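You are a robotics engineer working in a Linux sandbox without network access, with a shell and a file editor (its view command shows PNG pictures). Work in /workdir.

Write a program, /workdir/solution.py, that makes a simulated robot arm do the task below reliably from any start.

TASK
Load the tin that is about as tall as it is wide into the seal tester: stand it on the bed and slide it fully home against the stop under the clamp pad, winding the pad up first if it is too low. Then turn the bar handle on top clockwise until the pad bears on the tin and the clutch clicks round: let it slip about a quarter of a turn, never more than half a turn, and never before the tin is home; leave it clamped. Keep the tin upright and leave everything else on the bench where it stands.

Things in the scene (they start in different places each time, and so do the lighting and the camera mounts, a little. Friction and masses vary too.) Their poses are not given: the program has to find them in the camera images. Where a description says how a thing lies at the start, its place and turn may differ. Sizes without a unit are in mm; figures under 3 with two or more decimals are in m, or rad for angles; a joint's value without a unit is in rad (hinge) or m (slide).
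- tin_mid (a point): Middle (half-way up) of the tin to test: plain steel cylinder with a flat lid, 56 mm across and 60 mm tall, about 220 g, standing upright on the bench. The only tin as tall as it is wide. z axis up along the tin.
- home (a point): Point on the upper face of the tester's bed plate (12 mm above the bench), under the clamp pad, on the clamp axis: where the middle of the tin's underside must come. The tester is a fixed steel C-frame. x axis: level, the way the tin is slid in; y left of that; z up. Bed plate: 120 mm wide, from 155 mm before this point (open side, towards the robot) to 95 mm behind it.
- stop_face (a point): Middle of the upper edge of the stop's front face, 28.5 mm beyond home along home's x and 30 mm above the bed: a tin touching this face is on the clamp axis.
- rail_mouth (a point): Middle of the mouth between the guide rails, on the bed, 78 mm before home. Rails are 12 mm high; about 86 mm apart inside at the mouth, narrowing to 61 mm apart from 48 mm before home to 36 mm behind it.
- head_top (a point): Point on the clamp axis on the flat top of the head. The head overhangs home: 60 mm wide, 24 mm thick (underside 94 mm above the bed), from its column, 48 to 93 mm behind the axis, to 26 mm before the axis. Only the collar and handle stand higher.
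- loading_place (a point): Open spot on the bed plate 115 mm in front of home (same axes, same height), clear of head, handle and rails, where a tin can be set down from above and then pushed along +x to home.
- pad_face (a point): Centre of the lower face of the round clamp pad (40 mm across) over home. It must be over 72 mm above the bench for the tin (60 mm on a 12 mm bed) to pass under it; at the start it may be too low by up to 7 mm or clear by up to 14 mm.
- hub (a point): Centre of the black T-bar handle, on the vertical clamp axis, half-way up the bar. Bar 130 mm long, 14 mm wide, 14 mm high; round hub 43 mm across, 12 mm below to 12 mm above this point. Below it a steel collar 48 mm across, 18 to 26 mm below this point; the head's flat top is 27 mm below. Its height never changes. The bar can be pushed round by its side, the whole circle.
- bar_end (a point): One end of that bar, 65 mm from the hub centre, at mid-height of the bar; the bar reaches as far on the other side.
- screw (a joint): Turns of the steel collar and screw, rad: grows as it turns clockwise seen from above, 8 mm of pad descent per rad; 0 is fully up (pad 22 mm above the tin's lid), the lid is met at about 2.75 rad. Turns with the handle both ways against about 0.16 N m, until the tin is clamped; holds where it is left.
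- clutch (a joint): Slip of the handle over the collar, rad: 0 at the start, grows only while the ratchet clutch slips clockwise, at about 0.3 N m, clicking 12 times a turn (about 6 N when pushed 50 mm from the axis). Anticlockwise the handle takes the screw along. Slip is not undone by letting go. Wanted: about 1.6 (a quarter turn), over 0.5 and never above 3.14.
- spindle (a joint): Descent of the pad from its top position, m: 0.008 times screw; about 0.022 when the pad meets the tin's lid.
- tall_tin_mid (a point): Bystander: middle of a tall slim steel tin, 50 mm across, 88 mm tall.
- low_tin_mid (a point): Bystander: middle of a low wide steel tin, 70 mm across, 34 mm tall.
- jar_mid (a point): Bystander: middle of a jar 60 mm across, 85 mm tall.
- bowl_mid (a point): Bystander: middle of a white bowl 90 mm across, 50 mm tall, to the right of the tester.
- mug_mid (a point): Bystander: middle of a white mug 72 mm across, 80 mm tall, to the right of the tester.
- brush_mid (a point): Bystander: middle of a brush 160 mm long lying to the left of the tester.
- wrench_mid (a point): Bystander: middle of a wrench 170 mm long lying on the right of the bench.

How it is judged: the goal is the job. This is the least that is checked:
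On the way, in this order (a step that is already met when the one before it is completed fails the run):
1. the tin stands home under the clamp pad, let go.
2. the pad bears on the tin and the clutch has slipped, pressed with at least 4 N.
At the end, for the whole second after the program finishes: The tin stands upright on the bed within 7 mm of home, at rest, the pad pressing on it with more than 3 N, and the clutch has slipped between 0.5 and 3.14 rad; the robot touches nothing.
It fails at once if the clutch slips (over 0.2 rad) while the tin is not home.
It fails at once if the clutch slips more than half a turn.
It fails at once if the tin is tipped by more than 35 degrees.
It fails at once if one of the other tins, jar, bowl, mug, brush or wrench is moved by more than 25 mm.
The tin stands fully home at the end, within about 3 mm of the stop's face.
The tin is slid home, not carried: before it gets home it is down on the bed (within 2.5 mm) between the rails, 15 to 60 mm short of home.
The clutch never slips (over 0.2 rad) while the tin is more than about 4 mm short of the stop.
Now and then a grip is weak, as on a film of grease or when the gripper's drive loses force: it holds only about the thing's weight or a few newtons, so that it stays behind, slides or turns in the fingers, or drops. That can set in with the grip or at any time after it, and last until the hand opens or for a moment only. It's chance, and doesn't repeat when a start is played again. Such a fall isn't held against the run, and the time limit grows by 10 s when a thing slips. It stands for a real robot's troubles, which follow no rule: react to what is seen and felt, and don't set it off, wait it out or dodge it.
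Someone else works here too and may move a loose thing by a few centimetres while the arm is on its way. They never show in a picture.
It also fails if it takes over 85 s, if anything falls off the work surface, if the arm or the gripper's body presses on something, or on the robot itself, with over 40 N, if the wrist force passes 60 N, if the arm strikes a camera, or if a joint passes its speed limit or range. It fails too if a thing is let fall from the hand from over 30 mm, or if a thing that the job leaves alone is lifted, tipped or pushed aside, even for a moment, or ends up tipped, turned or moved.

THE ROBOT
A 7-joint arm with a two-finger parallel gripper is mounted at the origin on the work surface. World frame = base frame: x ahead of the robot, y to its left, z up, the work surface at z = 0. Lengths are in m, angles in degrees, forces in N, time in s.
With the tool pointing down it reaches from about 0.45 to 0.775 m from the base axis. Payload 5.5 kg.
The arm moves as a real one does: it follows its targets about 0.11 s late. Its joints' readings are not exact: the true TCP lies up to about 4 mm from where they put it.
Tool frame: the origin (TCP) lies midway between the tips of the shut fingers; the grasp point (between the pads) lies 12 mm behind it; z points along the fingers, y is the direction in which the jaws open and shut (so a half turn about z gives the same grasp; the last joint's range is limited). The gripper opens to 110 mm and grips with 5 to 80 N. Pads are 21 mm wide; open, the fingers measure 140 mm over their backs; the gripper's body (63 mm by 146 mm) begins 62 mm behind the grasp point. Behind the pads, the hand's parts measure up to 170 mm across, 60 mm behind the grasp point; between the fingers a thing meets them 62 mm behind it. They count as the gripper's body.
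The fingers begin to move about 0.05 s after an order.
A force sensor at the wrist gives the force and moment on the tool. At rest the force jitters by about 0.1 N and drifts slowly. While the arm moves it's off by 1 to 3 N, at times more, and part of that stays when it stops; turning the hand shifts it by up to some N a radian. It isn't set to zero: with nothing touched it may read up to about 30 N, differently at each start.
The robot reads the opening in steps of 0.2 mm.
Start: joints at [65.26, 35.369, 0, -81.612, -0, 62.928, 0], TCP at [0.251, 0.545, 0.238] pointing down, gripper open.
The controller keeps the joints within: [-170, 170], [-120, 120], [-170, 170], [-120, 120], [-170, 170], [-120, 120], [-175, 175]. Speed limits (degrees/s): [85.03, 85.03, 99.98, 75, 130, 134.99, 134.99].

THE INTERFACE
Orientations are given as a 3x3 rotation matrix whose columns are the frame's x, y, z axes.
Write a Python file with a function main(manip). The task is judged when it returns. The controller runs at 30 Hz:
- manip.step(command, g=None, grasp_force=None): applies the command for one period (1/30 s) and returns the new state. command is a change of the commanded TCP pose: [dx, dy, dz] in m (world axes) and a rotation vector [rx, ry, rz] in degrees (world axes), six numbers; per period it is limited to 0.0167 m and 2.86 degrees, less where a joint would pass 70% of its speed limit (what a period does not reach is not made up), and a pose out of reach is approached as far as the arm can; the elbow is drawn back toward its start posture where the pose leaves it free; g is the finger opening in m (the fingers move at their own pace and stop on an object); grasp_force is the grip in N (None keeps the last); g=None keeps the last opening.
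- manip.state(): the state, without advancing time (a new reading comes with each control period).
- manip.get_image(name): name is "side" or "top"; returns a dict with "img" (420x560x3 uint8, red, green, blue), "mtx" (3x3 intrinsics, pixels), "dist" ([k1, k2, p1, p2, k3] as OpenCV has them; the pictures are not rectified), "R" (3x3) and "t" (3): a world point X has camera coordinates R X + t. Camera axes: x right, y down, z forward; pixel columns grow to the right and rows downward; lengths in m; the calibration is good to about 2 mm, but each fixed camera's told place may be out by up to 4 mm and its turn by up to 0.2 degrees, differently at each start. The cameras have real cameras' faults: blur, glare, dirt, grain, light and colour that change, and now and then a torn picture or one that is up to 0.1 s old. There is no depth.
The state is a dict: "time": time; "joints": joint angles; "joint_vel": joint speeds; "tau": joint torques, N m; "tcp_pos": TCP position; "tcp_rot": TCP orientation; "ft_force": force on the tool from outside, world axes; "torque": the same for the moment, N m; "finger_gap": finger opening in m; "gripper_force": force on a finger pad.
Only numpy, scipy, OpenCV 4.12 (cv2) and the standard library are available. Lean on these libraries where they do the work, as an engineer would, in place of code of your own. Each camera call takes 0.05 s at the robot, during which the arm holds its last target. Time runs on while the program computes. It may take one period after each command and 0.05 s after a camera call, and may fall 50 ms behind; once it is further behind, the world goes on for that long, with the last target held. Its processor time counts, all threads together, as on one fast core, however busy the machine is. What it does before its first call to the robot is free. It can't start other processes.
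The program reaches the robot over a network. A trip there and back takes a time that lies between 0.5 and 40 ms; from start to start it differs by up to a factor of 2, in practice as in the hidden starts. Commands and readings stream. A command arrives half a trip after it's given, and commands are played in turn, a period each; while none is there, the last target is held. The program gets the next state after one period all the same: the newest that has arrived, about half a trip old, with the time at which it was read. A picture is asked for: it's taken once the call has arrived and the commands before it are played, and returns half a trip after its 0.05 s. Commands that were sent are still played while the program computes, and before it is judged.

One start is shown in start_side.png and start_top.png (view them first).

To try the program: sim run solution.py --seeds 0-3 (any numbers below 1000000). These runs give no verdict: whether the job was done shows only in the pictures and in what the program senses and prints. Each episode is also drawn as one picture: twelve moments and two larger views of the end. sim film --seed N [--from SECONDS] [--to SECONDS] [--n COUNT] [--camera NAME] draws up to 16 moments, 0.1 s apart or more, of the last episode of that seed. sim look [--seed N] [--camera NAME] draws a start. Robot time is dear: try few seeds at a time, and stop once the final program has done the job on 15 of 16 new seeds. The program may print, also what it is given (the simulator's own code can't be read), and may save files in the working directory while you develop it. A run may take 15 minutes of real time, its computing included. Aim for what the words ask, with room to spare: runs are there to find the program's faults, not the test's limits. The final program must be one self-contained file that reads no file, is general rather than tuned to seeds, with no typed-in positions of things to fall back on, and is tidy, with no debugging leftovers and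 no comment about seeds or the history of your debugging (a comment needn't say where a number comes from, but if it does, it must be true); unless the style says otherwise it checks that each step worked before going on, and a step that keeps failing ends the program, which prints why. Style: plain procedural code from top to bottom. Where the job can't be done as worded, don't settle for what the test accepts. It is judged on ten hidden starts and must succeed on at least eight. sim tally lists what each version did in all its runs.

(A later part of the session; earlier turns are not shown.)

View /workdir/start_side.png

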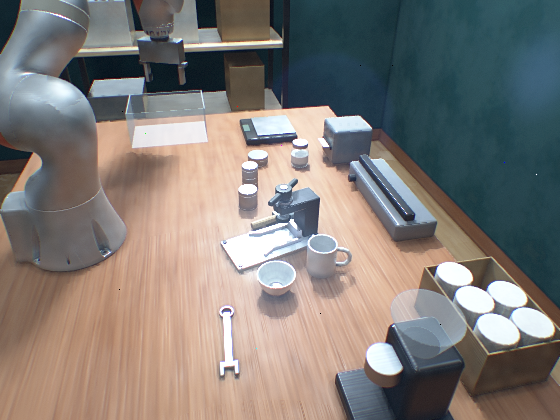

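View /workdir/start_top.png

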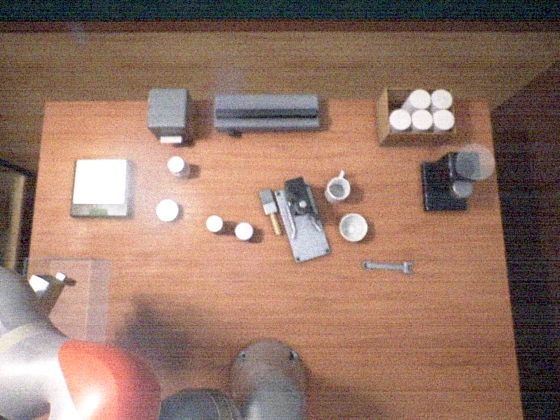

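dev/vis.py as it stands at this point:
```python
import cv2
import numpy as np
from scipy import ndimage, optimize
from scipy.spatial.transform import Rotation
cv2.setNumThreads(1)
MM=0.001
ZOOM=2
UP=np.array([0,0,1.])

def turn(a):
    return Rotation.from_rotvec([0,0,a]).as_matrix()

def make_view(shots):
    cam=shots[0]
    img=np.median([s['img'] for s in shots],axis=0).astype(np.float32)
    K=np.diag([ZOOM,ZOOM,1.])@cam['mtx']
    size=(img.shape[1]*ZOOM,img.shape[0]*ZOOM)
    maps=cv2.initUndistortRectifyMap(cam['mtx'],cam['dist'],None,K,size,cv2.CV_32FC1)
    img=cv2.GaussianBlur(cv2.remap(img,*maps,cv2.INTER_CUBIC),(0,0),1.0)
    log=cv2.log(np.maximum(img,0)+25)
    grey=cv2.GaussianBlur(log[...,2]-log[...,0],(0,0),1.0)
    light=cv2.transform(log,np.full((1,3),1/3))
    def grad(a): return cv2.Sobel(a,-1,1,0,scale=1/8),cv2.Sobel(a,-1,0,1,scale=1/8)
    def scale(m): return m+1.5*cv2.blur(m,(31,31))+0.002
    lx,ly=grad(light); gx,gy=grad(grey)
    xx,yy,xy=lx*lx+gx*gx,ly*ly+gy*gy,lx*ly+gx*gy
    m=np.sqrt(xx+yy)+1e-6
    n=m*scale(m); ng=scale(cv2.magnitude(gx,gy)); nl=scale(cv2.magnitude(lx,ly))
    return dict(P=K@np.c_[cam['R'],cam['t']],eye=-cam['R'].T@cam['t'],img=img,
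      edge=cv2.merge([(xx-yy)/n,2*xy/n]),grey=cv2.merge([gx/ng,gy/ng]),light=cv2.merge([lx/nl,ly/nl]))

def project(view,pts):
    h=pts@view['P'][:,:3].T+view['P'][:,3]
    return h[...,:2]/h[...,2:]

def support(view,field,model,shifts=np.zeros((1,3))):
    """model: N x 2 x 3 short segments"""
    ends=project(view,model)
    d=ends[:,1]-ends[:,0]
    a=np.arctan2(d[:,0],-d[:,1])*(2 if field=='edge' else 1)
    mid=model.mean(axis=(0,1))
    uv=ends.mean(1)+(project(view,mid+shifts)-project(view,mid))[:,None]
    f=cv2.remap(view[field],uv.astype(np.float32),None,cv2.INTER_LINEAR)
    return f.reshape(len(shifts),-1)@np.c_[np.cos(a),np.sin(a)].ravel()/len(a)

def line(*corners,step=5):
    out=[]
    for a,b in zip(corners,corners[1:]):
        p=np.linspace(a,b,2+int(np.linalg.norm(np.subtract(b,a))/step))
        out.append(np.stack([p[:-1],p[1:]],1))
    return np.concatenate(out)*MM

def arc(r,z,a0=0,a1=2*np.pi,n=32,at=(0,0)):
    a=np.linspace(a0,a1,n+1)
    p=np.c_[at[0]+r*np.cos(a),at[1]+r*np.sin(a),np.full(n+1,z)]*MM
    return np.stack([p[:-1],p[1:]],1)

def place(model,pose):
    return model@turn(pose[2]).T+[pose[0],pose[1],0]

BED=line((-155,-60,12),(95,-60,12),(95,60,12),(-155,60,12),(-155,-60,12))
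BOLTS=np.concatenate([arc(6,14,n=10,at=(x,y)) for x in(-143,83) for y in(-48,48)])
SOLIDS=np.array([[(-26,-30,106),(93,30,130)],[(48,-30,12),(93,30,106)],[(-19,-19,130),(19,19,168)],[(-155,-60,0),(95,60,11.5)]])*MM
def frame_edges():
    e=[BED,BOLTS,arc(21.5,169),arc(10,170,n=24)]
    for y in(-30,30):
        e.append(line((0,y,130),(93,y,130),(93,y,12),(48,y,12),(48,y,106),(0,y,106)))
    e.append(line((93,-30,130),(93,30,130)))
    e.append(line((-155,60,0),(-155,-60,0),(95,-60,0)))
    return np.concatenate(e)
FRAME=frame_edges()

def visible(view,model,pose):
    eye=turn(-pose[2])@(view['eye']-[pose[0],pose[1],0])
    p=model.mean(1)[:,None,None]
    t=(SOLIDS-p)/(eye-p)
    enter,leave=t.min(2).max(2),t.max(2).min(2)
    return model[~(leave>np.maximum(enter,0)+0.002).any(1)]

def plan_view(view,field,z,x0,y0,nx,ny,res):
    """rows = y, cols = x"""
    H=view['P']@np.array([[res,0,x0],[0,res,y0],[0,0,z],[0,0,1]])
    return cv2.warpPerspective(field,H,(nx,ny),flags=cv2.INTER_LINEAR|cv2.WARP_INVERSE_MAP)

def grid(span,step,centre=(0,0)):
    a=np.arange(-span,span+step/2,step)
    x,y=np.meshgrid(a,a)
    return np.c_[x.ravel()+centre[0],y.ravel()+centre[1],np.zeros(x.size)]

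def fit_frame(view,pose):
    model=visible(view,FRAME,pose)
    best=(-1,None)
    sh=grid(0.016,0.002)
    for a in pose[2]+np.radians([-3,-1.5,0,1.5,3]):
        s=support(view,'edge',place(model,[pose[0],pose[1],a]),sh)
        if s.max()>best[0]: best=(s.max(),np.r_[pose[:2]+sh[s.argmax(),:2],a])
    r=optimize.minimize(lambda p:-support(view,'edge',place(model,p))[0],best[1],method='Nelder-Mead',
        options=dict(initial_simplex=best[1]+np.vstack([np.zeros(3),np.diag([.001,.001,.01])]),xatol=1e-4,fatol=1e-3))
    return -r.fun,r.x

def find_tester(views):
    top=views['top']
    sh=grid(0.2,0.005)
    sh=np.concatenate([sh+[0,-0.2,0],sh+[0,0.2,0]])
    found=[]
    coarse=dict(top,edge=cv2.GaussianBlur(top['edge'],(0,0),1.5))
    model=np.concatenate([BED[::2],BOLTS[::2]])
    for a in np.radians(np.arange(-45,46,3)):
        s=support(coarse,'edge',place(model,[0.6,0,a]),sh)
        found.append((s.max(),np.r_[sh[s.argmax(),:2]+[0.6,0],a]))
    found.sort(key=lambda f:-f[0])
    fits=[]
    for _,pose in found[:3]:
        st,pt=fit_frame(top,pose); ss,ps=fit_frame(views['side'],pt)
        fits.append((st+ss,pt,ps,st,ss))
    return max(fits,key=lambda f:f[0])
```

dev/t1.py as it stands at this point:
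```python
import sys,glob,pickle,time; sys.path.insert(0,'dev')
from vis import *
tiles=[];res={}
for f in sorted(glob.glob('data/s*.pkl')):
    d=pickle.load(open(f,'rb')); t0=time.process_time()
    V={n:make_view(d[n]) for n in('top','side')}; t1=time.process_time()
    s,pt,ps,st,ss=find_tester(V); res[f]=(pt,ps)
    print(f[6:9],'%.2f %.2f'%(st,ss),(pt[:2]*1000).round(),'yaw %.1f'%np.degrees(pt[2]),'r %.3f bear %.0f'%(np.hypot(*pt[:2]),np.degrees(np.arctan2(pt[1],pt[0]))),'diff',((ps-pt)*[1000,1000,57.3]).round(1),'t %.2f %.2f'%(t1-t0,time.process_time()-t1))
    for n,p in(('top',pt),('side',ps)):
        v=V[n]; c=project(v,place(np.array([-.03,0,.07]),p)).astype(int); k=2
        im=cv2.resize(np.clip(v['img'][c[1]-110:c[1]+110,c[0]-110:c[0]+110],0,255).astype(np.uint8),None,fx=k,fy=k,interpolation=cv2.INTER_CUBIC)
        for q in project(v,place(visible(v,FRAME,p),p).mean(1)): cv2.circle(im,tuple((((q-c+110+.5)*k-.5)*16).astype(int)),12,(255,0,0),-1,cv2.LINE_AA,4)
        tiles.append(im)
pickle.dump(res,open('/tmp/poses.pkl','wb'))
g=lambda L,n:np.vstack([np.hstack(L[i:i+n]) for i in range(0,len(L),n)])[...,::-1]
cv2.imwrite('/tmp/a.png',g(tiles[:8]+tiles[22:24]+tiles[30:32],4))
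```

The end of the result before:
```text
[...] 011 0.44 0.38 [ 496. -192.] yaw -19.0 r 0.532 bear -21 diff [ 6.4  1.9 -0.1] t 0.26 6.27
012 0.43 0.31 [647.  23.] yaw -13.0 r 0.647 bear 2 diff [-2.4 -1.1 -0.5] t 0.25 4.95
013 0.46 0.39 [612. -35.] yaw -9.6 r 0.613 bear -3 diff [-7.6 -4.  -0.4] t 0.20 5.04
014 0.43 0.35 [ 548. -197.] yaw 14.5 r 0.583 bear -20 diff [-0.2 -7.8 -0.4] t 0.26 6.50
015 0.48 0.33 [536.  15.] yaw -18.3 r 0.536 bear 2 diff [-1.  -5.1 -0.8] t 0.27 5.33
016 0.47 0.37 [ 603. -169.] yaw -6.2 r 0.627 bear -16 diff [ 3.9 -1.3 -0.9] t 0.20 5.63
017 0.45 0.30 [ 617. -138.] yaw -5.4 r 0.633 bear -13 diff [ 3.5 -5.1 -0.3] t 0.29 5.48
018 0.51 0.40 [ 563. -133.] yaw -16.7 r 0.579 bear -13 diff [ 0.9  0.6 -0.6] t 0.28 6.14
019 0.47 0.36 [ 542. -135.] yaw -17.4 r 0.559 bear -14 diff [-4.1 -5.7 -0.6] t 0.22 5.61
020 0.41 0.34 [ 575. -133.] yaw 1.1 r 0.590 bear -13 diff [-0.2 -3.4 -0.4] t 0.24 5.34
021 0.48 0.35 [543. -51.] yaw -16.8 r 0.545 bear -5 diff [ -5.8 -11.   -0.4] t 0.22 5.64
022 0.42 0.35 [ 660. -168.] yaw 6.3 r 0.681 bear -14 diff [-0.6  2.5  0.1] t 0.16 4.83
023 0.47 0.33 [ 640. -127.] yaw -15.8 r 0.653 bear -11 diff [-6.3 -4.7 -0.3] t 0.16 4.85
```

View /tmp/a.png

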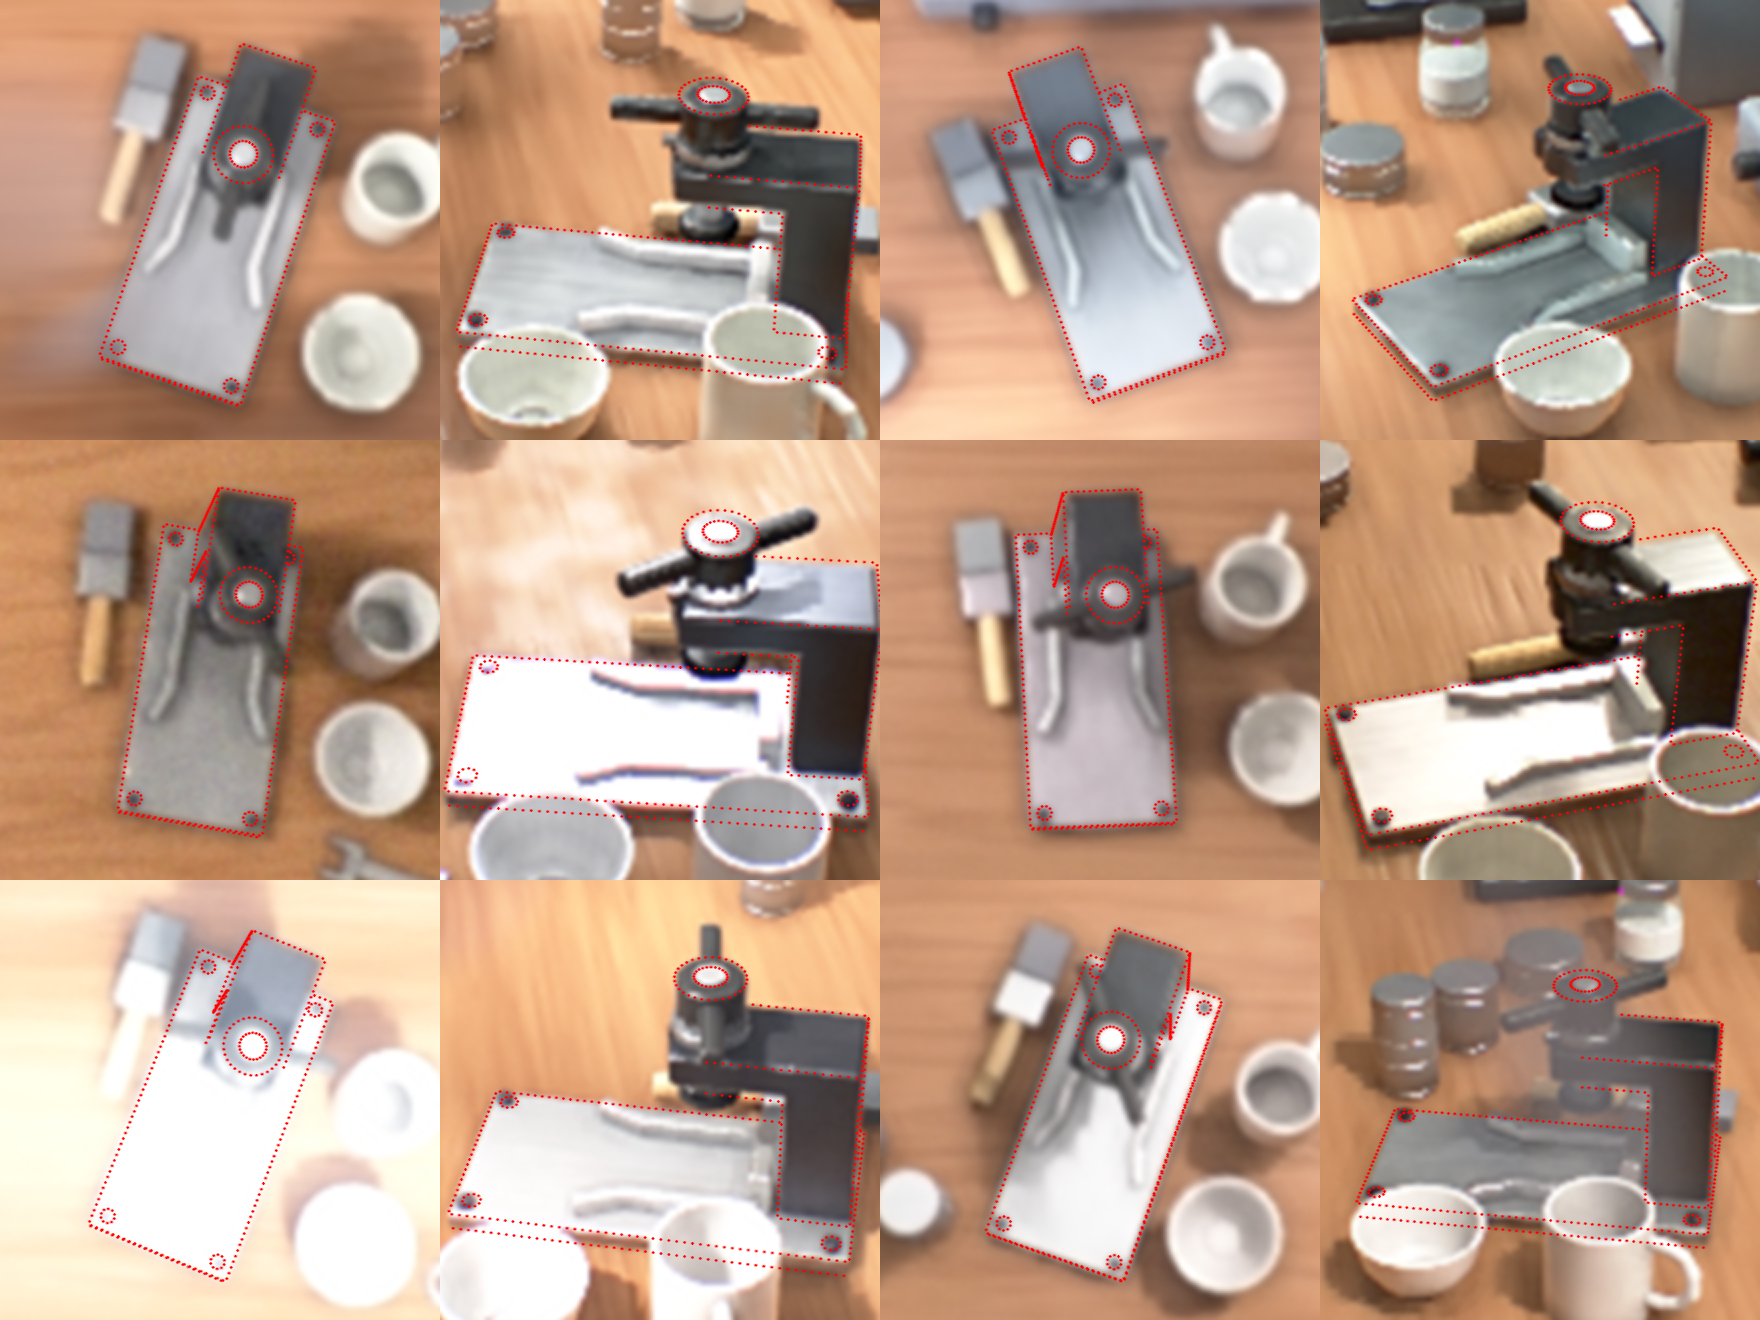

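```bash
cd /workdir; python3 - <<'E'
s=open('dev/vis.py').read()
i=s.index('def plan_view'); j=s.index('def grid')
s=s[:i]+'''CELL=0.004
AREA=np.array([[0.25,-0.50],[0.85,0.55]])
def plan_view(view,field,z):
    H=view['P']@np.array([[CELL,0,AREA[0,0]],[0,CELL,AREA[0,1]],[0,0,z],[0,0,1]])
    size=tuple(((AREA[1]-AREA[0])/CELL).astype(int))
    return cv2.warpPerspective(cv2.GaussianBlur(view[field],(5,5),1.2),H,size,flags=cv2.INTER_LINEAR|cv2.WARP_INVERSE_MAP)

def normals(view,field,model):
    ends=project(view,model)
    d=ends[:,1]-ends[:,0]
    a=np.arctan2(d[:,0],-d[:,1])*(2 if field=='edge' else 1)
    return np.c_[np.cos(a),np.sin(a)]/len(a)

def scan(view,field,plan,model):
    cells=np.round(model.mean(1)[:,:2]/CELL).astype(int)
    half=np.abs(cells).max()
    kernel=np.zeros((2*half+1,2*half+1,2),np.float32)
    np.add.at(kernel,(cells[:,1]+half,cells[:,0]+half),normals(view,field,place(model,[*AREA.mean(0),0])))
    return sum(cv2.filter2D(plan[...,k],-1,kernel[...,k],borderType=cv2.BORDER_CONSTANT) for k in(0,1))

def cell_xy(score,index):
    return AREA[0]+CELL*np.array(np.unravel_index(index,score.shape))[::-1]

'''+s[j:]
i=s.index('def find_tester')
s=s[:i]+'''def find_tester(views):
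    top=views['top']
    plan=plan_view(top,'edge',0.012)
    found=[]
    for a in np.radians(np.arange(-45,46,3)):
        s=scan(top,'edge',plan,place(np.concatenate([BED,BOLTS]),[0,0,a]))
        found.append((s.max(),np.r_[cell_xy(s,s.argmax()),a]))
    found.sort(key=lambda f:-f[0])
    st,pt=max((fit_frame(top,p) for _,p in found[:2]),key=lambda f:f[0])
    ss,ps=fit_frame(views['side'],pt)
    return found[0][0],pt,ps,st,ss

def align(views,pt,ps):
    pose=pt+np.array([0.45,0.2,0.3])*(ps-pt)
    for n,p in(('top',pt),('side',ps)):
        v=views[n]
        d=project(v,np.r_[p[:2],0.07])-project(v,np.r_[pose[:2],0.07])
        v['P']=v['P']+np.outer(np.r_[d,0],v['P'][2])
    return pose

KINDS={'tin':(28,60),'low':(35,34),'tall':(25,88),'jar':(26,85)}
def can_models(view,kind,at):
    r,h=KINDS[kind]
    a=np.arctan2(*(view['eye']-at)[1::-1])
    walls=[line((r*np.cos(b),r*np.sin(b),2),(r*np.cos(b),r*np.sin(b),h-2)) for b in(a-np.pi/2,a+np.pi/2)]
    return arc(r,h)+at,np.concatenate(walls+[arc(r,1,a-1.4,a+1.4,14)])+at

def can_support(views,kind,at,shifts):
    out=[]
    for n,v in views.items():
        lid,body=can_models(v,kind,at)
        out+=[support(v,'grey',lid,shifts),support(v,'edge',lid,shifts)]
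        if n=='side': out.append(2*support(v,'edge',body,shifts))
    return np.array(out)

def fit_can(views,kind,at,span):
    for sp,st in((span,0.002),(0.002,0.0005)):
        sh=grid(sp,st)
        s=can_support(views,kind,at,sh)
        k=s.sum(0).argmax(); at=at+sh[k]
    return s[:,k],at

def find_cans(views):
    top=views['top']
    plans={f:plan_view(top,f,0.06) for f in('grey','edge')}
    score=np.max([sum(scan(top,f,plans[f],arc(r,60)) for f in plans) for r in(27,30,34)],axis=0)
    peaks=np.flatnonzero(score==ndimage.maximum_filter(score,15))
    peaks=peaks[np.argsort(-score.flat[peaks])][:9]
    fits=[]
    for p in peaks:
        ray=np.r_[cell_xy(score,p),0.06]-top['eye']
        row=[]
        for kind,(r,h) in KINDS.items():
            at=(top['eye']+ray*(h*MM-top['eye'][2])/ray[2])*[1,1,0]
            row.append(fit_can(views,kind,at,0.008))
        fits.append(row)
    S=np.array([[f[0].sum() for f in row] for row in fits])
    rows,cols=optimize.linear_sum_assignment(-S)
    return {list(KINDS)[c]:fits[r][c]+(S[r],r) for r,c in zip(rows,cols)},S,score.flat[peaks]

def bar_model():
    e=[]
    for s in(-1,1):
        e+=[line((s*26,-s*7,157),(s*65,-s*7,157),(s*65,s*7,157),(s*26,s*7,157),step=3)]
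    return np.concatenate(e)

def bar_outline(view,pose,a):
    """silhouette of both arms; light gradient points outward"""
    segs=[]
    R=turn(a); eye=R.T@(view['eye']-[pose[0],pose[1],0.157])
    n=np.cross([1,0,0],eye); n/=np.linalg.norm(n)
    n=n*7.5
    for s in(-1,1):
        c=[np.array([s*x,0,157.])+k*s*n for x,k in((27,1),(65,1),(65,-1),(27,-1))]
        segs.append(line(*c,step=3))
    return place(np.concatenate(segs),[pose[0],pose[1],a])

def find_bar(views,pose):
    A=np.radians(np.arange(0,180,2))
    s=np.array([[[support(v,f,bar_outline(v,pose,a))[0] for f in('edge','light')] for v in views.values()] for a in A])
    return A,s
'''
s=s.replace('''    ends=project(view,model)
    d=ends[:,1]-ends[:,0]
    a=np.arctan2(d[:,0],-d[:,1])*(2 if field=='edge' else 1)
    mid=model.mean(axis=(0,1))
    uv=ends.mean(1)+(project(view,mid+shifts)-project(view,mid))[:,None]
    f=cv2.remap(view[field],uv.astype(np.float32),None,cv2.INTER_LINEAR)
    return f.reshape(len(shifts),-1)@np.c_[np.cos(a),np.sin(a)].ravel()/len(a)''','''    pts=model.mean(1); mid=pts.mean(0)
    uv=np.float32(project(view,pts))+np.float32(project(view,mid+shifts)-project(view,mid))[:,None]
    f=cv2.remap(view[field],uv,None,cv2.INTER_LINEAR)
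    return np.einsum('snk,nk->s',f,np.float32(normals(view,field,model)))''')
open('dev/vis.py','w').write(s)
E
cat > dev/t2.py <<'E'
import sys,glob,pickle,time; sys.path.insert(0,'dev')
from vis import *
np.set_printoptions(precision=2,suppress=True,linewidth=200)
old=pickle.load(open('/tmp/poses.pkl','rb'))
tiles=[];t2=[]
for f in sorted(glob.glob('data/s*.pkl')):
    d=pickle.load(open(f,'rb')); t0=time.process_time()
    V={n:make_view(d[n]) for n in('top','side')}; t1=time.process_time()
    s,pt,ps,st,ss=find_tester(V); pose=align(V,pt,ps);ta=time.process_time()
    C,S,pk=find_cans(V);tb=time.process_time()
    A,bs=find_bar(V,pose);tc=time.process_time()
    tot=bs[...,0].sum(1)+bs[...,1].sum(1);k=tot.argmax()
    print(f[6:9],'%.2f'%s,np.abs(pt-old[f][0]).max().round(3),'tin',C['tin'][1][:2]*1000,'r %.3f'%np.linalg.norm(C['tin'][1]),C['tin'][0],C['tin'][2],'other as tin %.2f'%np.delete(S[:,0],C['tin'][3]).max(),[c[3].item() for c in C.values()],'bar',np.degrees(A[k]-pose[2]).round(),bs[k].ravel(),'t',np.diff([t0,t1,ta,tb,tc]))
    v=V['side']; im=np.clip(v['img'],0,255).astype(np.uint8)
    for kd,c in C.items():
        for q in project(v,np.concatenate(can_models(v,kd,c[1])).mean(1)): cv2.circle(im,tuple((q*16).astype(int)),8,(255,0,0) if kd=='tin' else (0,0,255),-1,cv2.LINE_AA,4)
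    for q in project(v,bar_outline(v,pose,A[k]).mean(1)): cv2.circle(im,tuple((q*16).astype(int)),8,(0,255,0),-1,cv2.LINE_AA,4)
    tiles.append(im[240:500,410:710])
g=lambda L,n:np.vstack([np.hstack(L[i:i+n]) for i in range(0,len(L),n)])[...,::-1]
cv2.imwrite('/tmp/a.png',g(tiles,6))
E
python3 dev/t2.py
```

View /tmp/a.png

```text
000 0.36 0.001 tin [ 534.  -197.5] r 0.569 [ 0.27  0.13 -0.08  0.05  0.34] [0.71 0.92 0.26 0.15] other as tin 0.81 [1, 4, 5, 6] bar 183.0 [0.26 0.16 0.51 0.49] t [0.38 0.26 0.1  0.09]
001 0.38 0.004 tin [778.5  73. ] r 0.782 [0.32 0.06 0.07 0.06 0.74] [1.25 1.07 1.07 1.1 ] other as tin 0.87 [0, 2, 5, 7] bar 76.0 [0.2  0.35 0.14 0.25] t [0.35 0.38 0.1  0.09]
002 0.33 0.001 tin [604.  100.5] r 0.612 [0.07 0.11 0.23 0.12 0.98] [1.51 1.36 0.5  0.5 ] other as tin 1.16 [0, 2, 6, 7] bar 35.0 [0.18 0.17 0.42 0.43] t [0.2  0.26 0.1  0.1 ]
003 0.35 0.0 tin [739. 296.] r 0.796 [0.27 0.1  0.16 0.   0.4 ] [0.93 0.55 0.66 0.67] other as tin 0.85 [0, 2, 4, 8] bar 106.0 [0.23 0.38 0.28 0.38] t [0.22 0.41 0.17 0.17]
004 0.39 0.0 tin [738. 314.] r 0.802 [0.26 0.13 0.22 0.04 0.13] [0.79 0.7  0.6  0.53] other as tin 0.69 [0, 2, 5, 8] bar 33.0 [0.22 0.29 0.44 0.56] t [0.28 0.38 0.12 0.1 ]
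005 0.36 0.0 tin [732.  290.5] r 0.788 [0.26 0.17 0.12 0.09 0.09] [0.73 0.5  0.49 0.49] other as tin 0.94 [0, 2, 4, 7] bar 111.0 [0.12 0.19 0.21 0.29] t [0.24 0.38 0.16 0.14]
006 0.37 0.001 tin [ 706.5 -319. ] r 0.775 [0.28 0.19 0.16 0.07 0.15] [0.85 0.88 0.69 0.79] other as tin 0.92 [0, 1, 2, 6] bar 157.0 [0.24 0.22 0.46 0.31] t [0.25 0.39 0.16 0.15]
007 0.34 0.0 tin [733.5 266.5] r 0.780 [0.2  0.14 0.13 0.02 0.47] [0.96 1.11 0.72 0.74] other as tin 1.18 [0, 2, 5, 8] bar 77.0 [ 0.25  0.42  0.2  -0.11] t [0.27 0.4  0.18 0.14]
008 0.38 0.0 tin [410.  520.5] r 0.663 [0.17 0.12 0.14 0.06 0.32] [0.81 0.97 0.69 0.71] other as tin 0.56 [1, 2, 6, 8] bar -5.0 [0.34 0.22 0.4  0.27] t [0.22 0.28 0.12 0.09]
009 0.36 0.0 tin [ 361.5 -343.5] r 0.499 [ 0.3   0.17 -0.01 -0.01  0.54] [0.98 1.16 0.99 0.95] other as tin 0.97 [1, 2, 4, 7] bar 17.0 [ 0.22 -0.05  0.46  0.53] t [0.26 0.41 0.16 0.15]
010 0.39 0.0 tin [768.  -37.5] r 0.769 [0.24 0.09 0.39 0.22 0.08] [1.01 0.55 0.41 0.42] other as tin 0.87 [0, 4, 7, 8] bar 47.0 [0.17 0.3  0.46 0.58] t [0.22 0.38 0.16 0.17]
011 0.34 0.001 tin [669.  158.5] r 0.688 [ 0.35  0.18  0.07 -0.    0.41] [1.01 0.86 0.9  0.96] other as tin 1.14 [0, 1, 2, 8] bar 99.0 [0.13 0.15 0.08 0.14] t [0.24 0.38 0.13 0.16]
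012 0.36 0.0 tin [615.5 319.5] r 0.693 [0.29 0.27 0.12 0.06 0.29] [1.03 0.5  0.91 0.98] other as tin 0.72 [0, 3, 4, 6] bar 69.0 [0.1  0.26 0.16 0.25] t [0.24 0.38 0.16 0.16]
013 0.35 0.001 tin [ 554.5 -111.5] r 0.566 [0.37 0.15 0.08 0.06 0.06] [0.73 0.42 0.66 0.68] other as tin 1.05 [0, 3, 6, 8] bar 108.0 [0.19 0.33 0.17 0.29] t [0.3  0.35 0.11 0.11]
014 0.37 0.001 tin [656.  400.5] r 0.769 [0.16 0.16 0.1  0.22 0.4 ] [1.04 0.91 0.31 0.27] other as tin 0.84 [0, 4, 5, 6] bar 28.0 [0.15 0.18 0.41 0.51] t [0.22 0.27 0.1  0.09]
015 0.38 0.0 tin [ 398. -416.] r 0.576 [ 0.29  0.14 -0.02  0.02  0.39] [0.83 0.72 0.83 0.88] other as tin 0.87 [3, 5, 6, 7] bar 39.0 [0.28 0.31 0.38 0.46] t [0.18 0.33 0.16 0.17]
016 0.40 0.001 tin [ 426. -314.] r 0.529 [0.28 0.1  0.1  0.02 0.29] [0.79 0.87 0.66 0.62] other as tin 0.81 [0, 1, 5, 6] bar 31.0 [0.24 0.3  0.48 0.58] t [0.27 0.39 0.15 0.14]
017 0.34 0.0 tin [403.  515.5] r 0.654 [0.25 0.11 0.15 0.07 0.47] [1.05 0.9  1.08 1.05] other as tin 0.67 [2, 5, 6, 7] bar 90.0 [0.24 0.37 0.2  0.09] t [0.21 0.24 0.09 0.09]
018 0.39 0.001 tin [409. 370.] r 0.552 [0.28 0.12 0.03 0.12 0.5 ] [1.04 0.67 0.95 0.88] other as tin 1.13 [0, 1, 6, 7] bar 161.0 [0.3  0.13 0.41 0.36] t [0.23 0.23 0.09 0.11]
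019 0.37 0.001 tin [740.5 302. ] r 0.800 [0.28 0.06 0.19 0.05 0.26] [0.84 0.72 0.5  0.53] other as tin 0.75 [0, 1, 5, 7] bar 76.0 [0.2  0.3  0.23 0.3 ] t [0.19 0.23 0.1  0.09]
020 0.36 0.0 tin [ 726.5 -405.5] r 0.832 [ 0.26  0.14 -0.02 -0.01  0.42] [0.8  0.75 0.76 0.63] other as tin 0.97 [0, 3, 5, 8] bar 61.0 [0.24 0.32 0.23 0.24] t [0.16 0.23 0.09 0.08]
021 0.35 0.0 tin [ 473. -203.] r 0.515 [0.15 0.16 0.18 0.1  0.25] [0.83 0.69 0.81 0.86] other as tin 0.81 [0, 5, 6, 7] bar 31.0 [0.35 0.44 0.42 0.51] t [0.16 0.23 0.09 0.09]
022 0.38 0.0 tin [ 760.  -110.5] r 0.768 [0.26 0.15 0.2  0.01 0.45] [1.08 0.76 0.81 0.87] other as tin 1.00 [0, 1, 2, 4] bar 54.0 [0.25 0.42 0.12 0.08] t [0.15 0.23 0.09 0.09]
023 0.41 0.0 tin [ 577.5 -258. ] r 0.633 [0.34 0.2  0.32 0.26 0.59] [1.71 0.86 0.72 0.82] other as tin 1.10 [0, 2, 4, 8] bar 26.0 [0.25 0.38 0.39 0.42] t [0.16 0.23 0.09 0.09]
```

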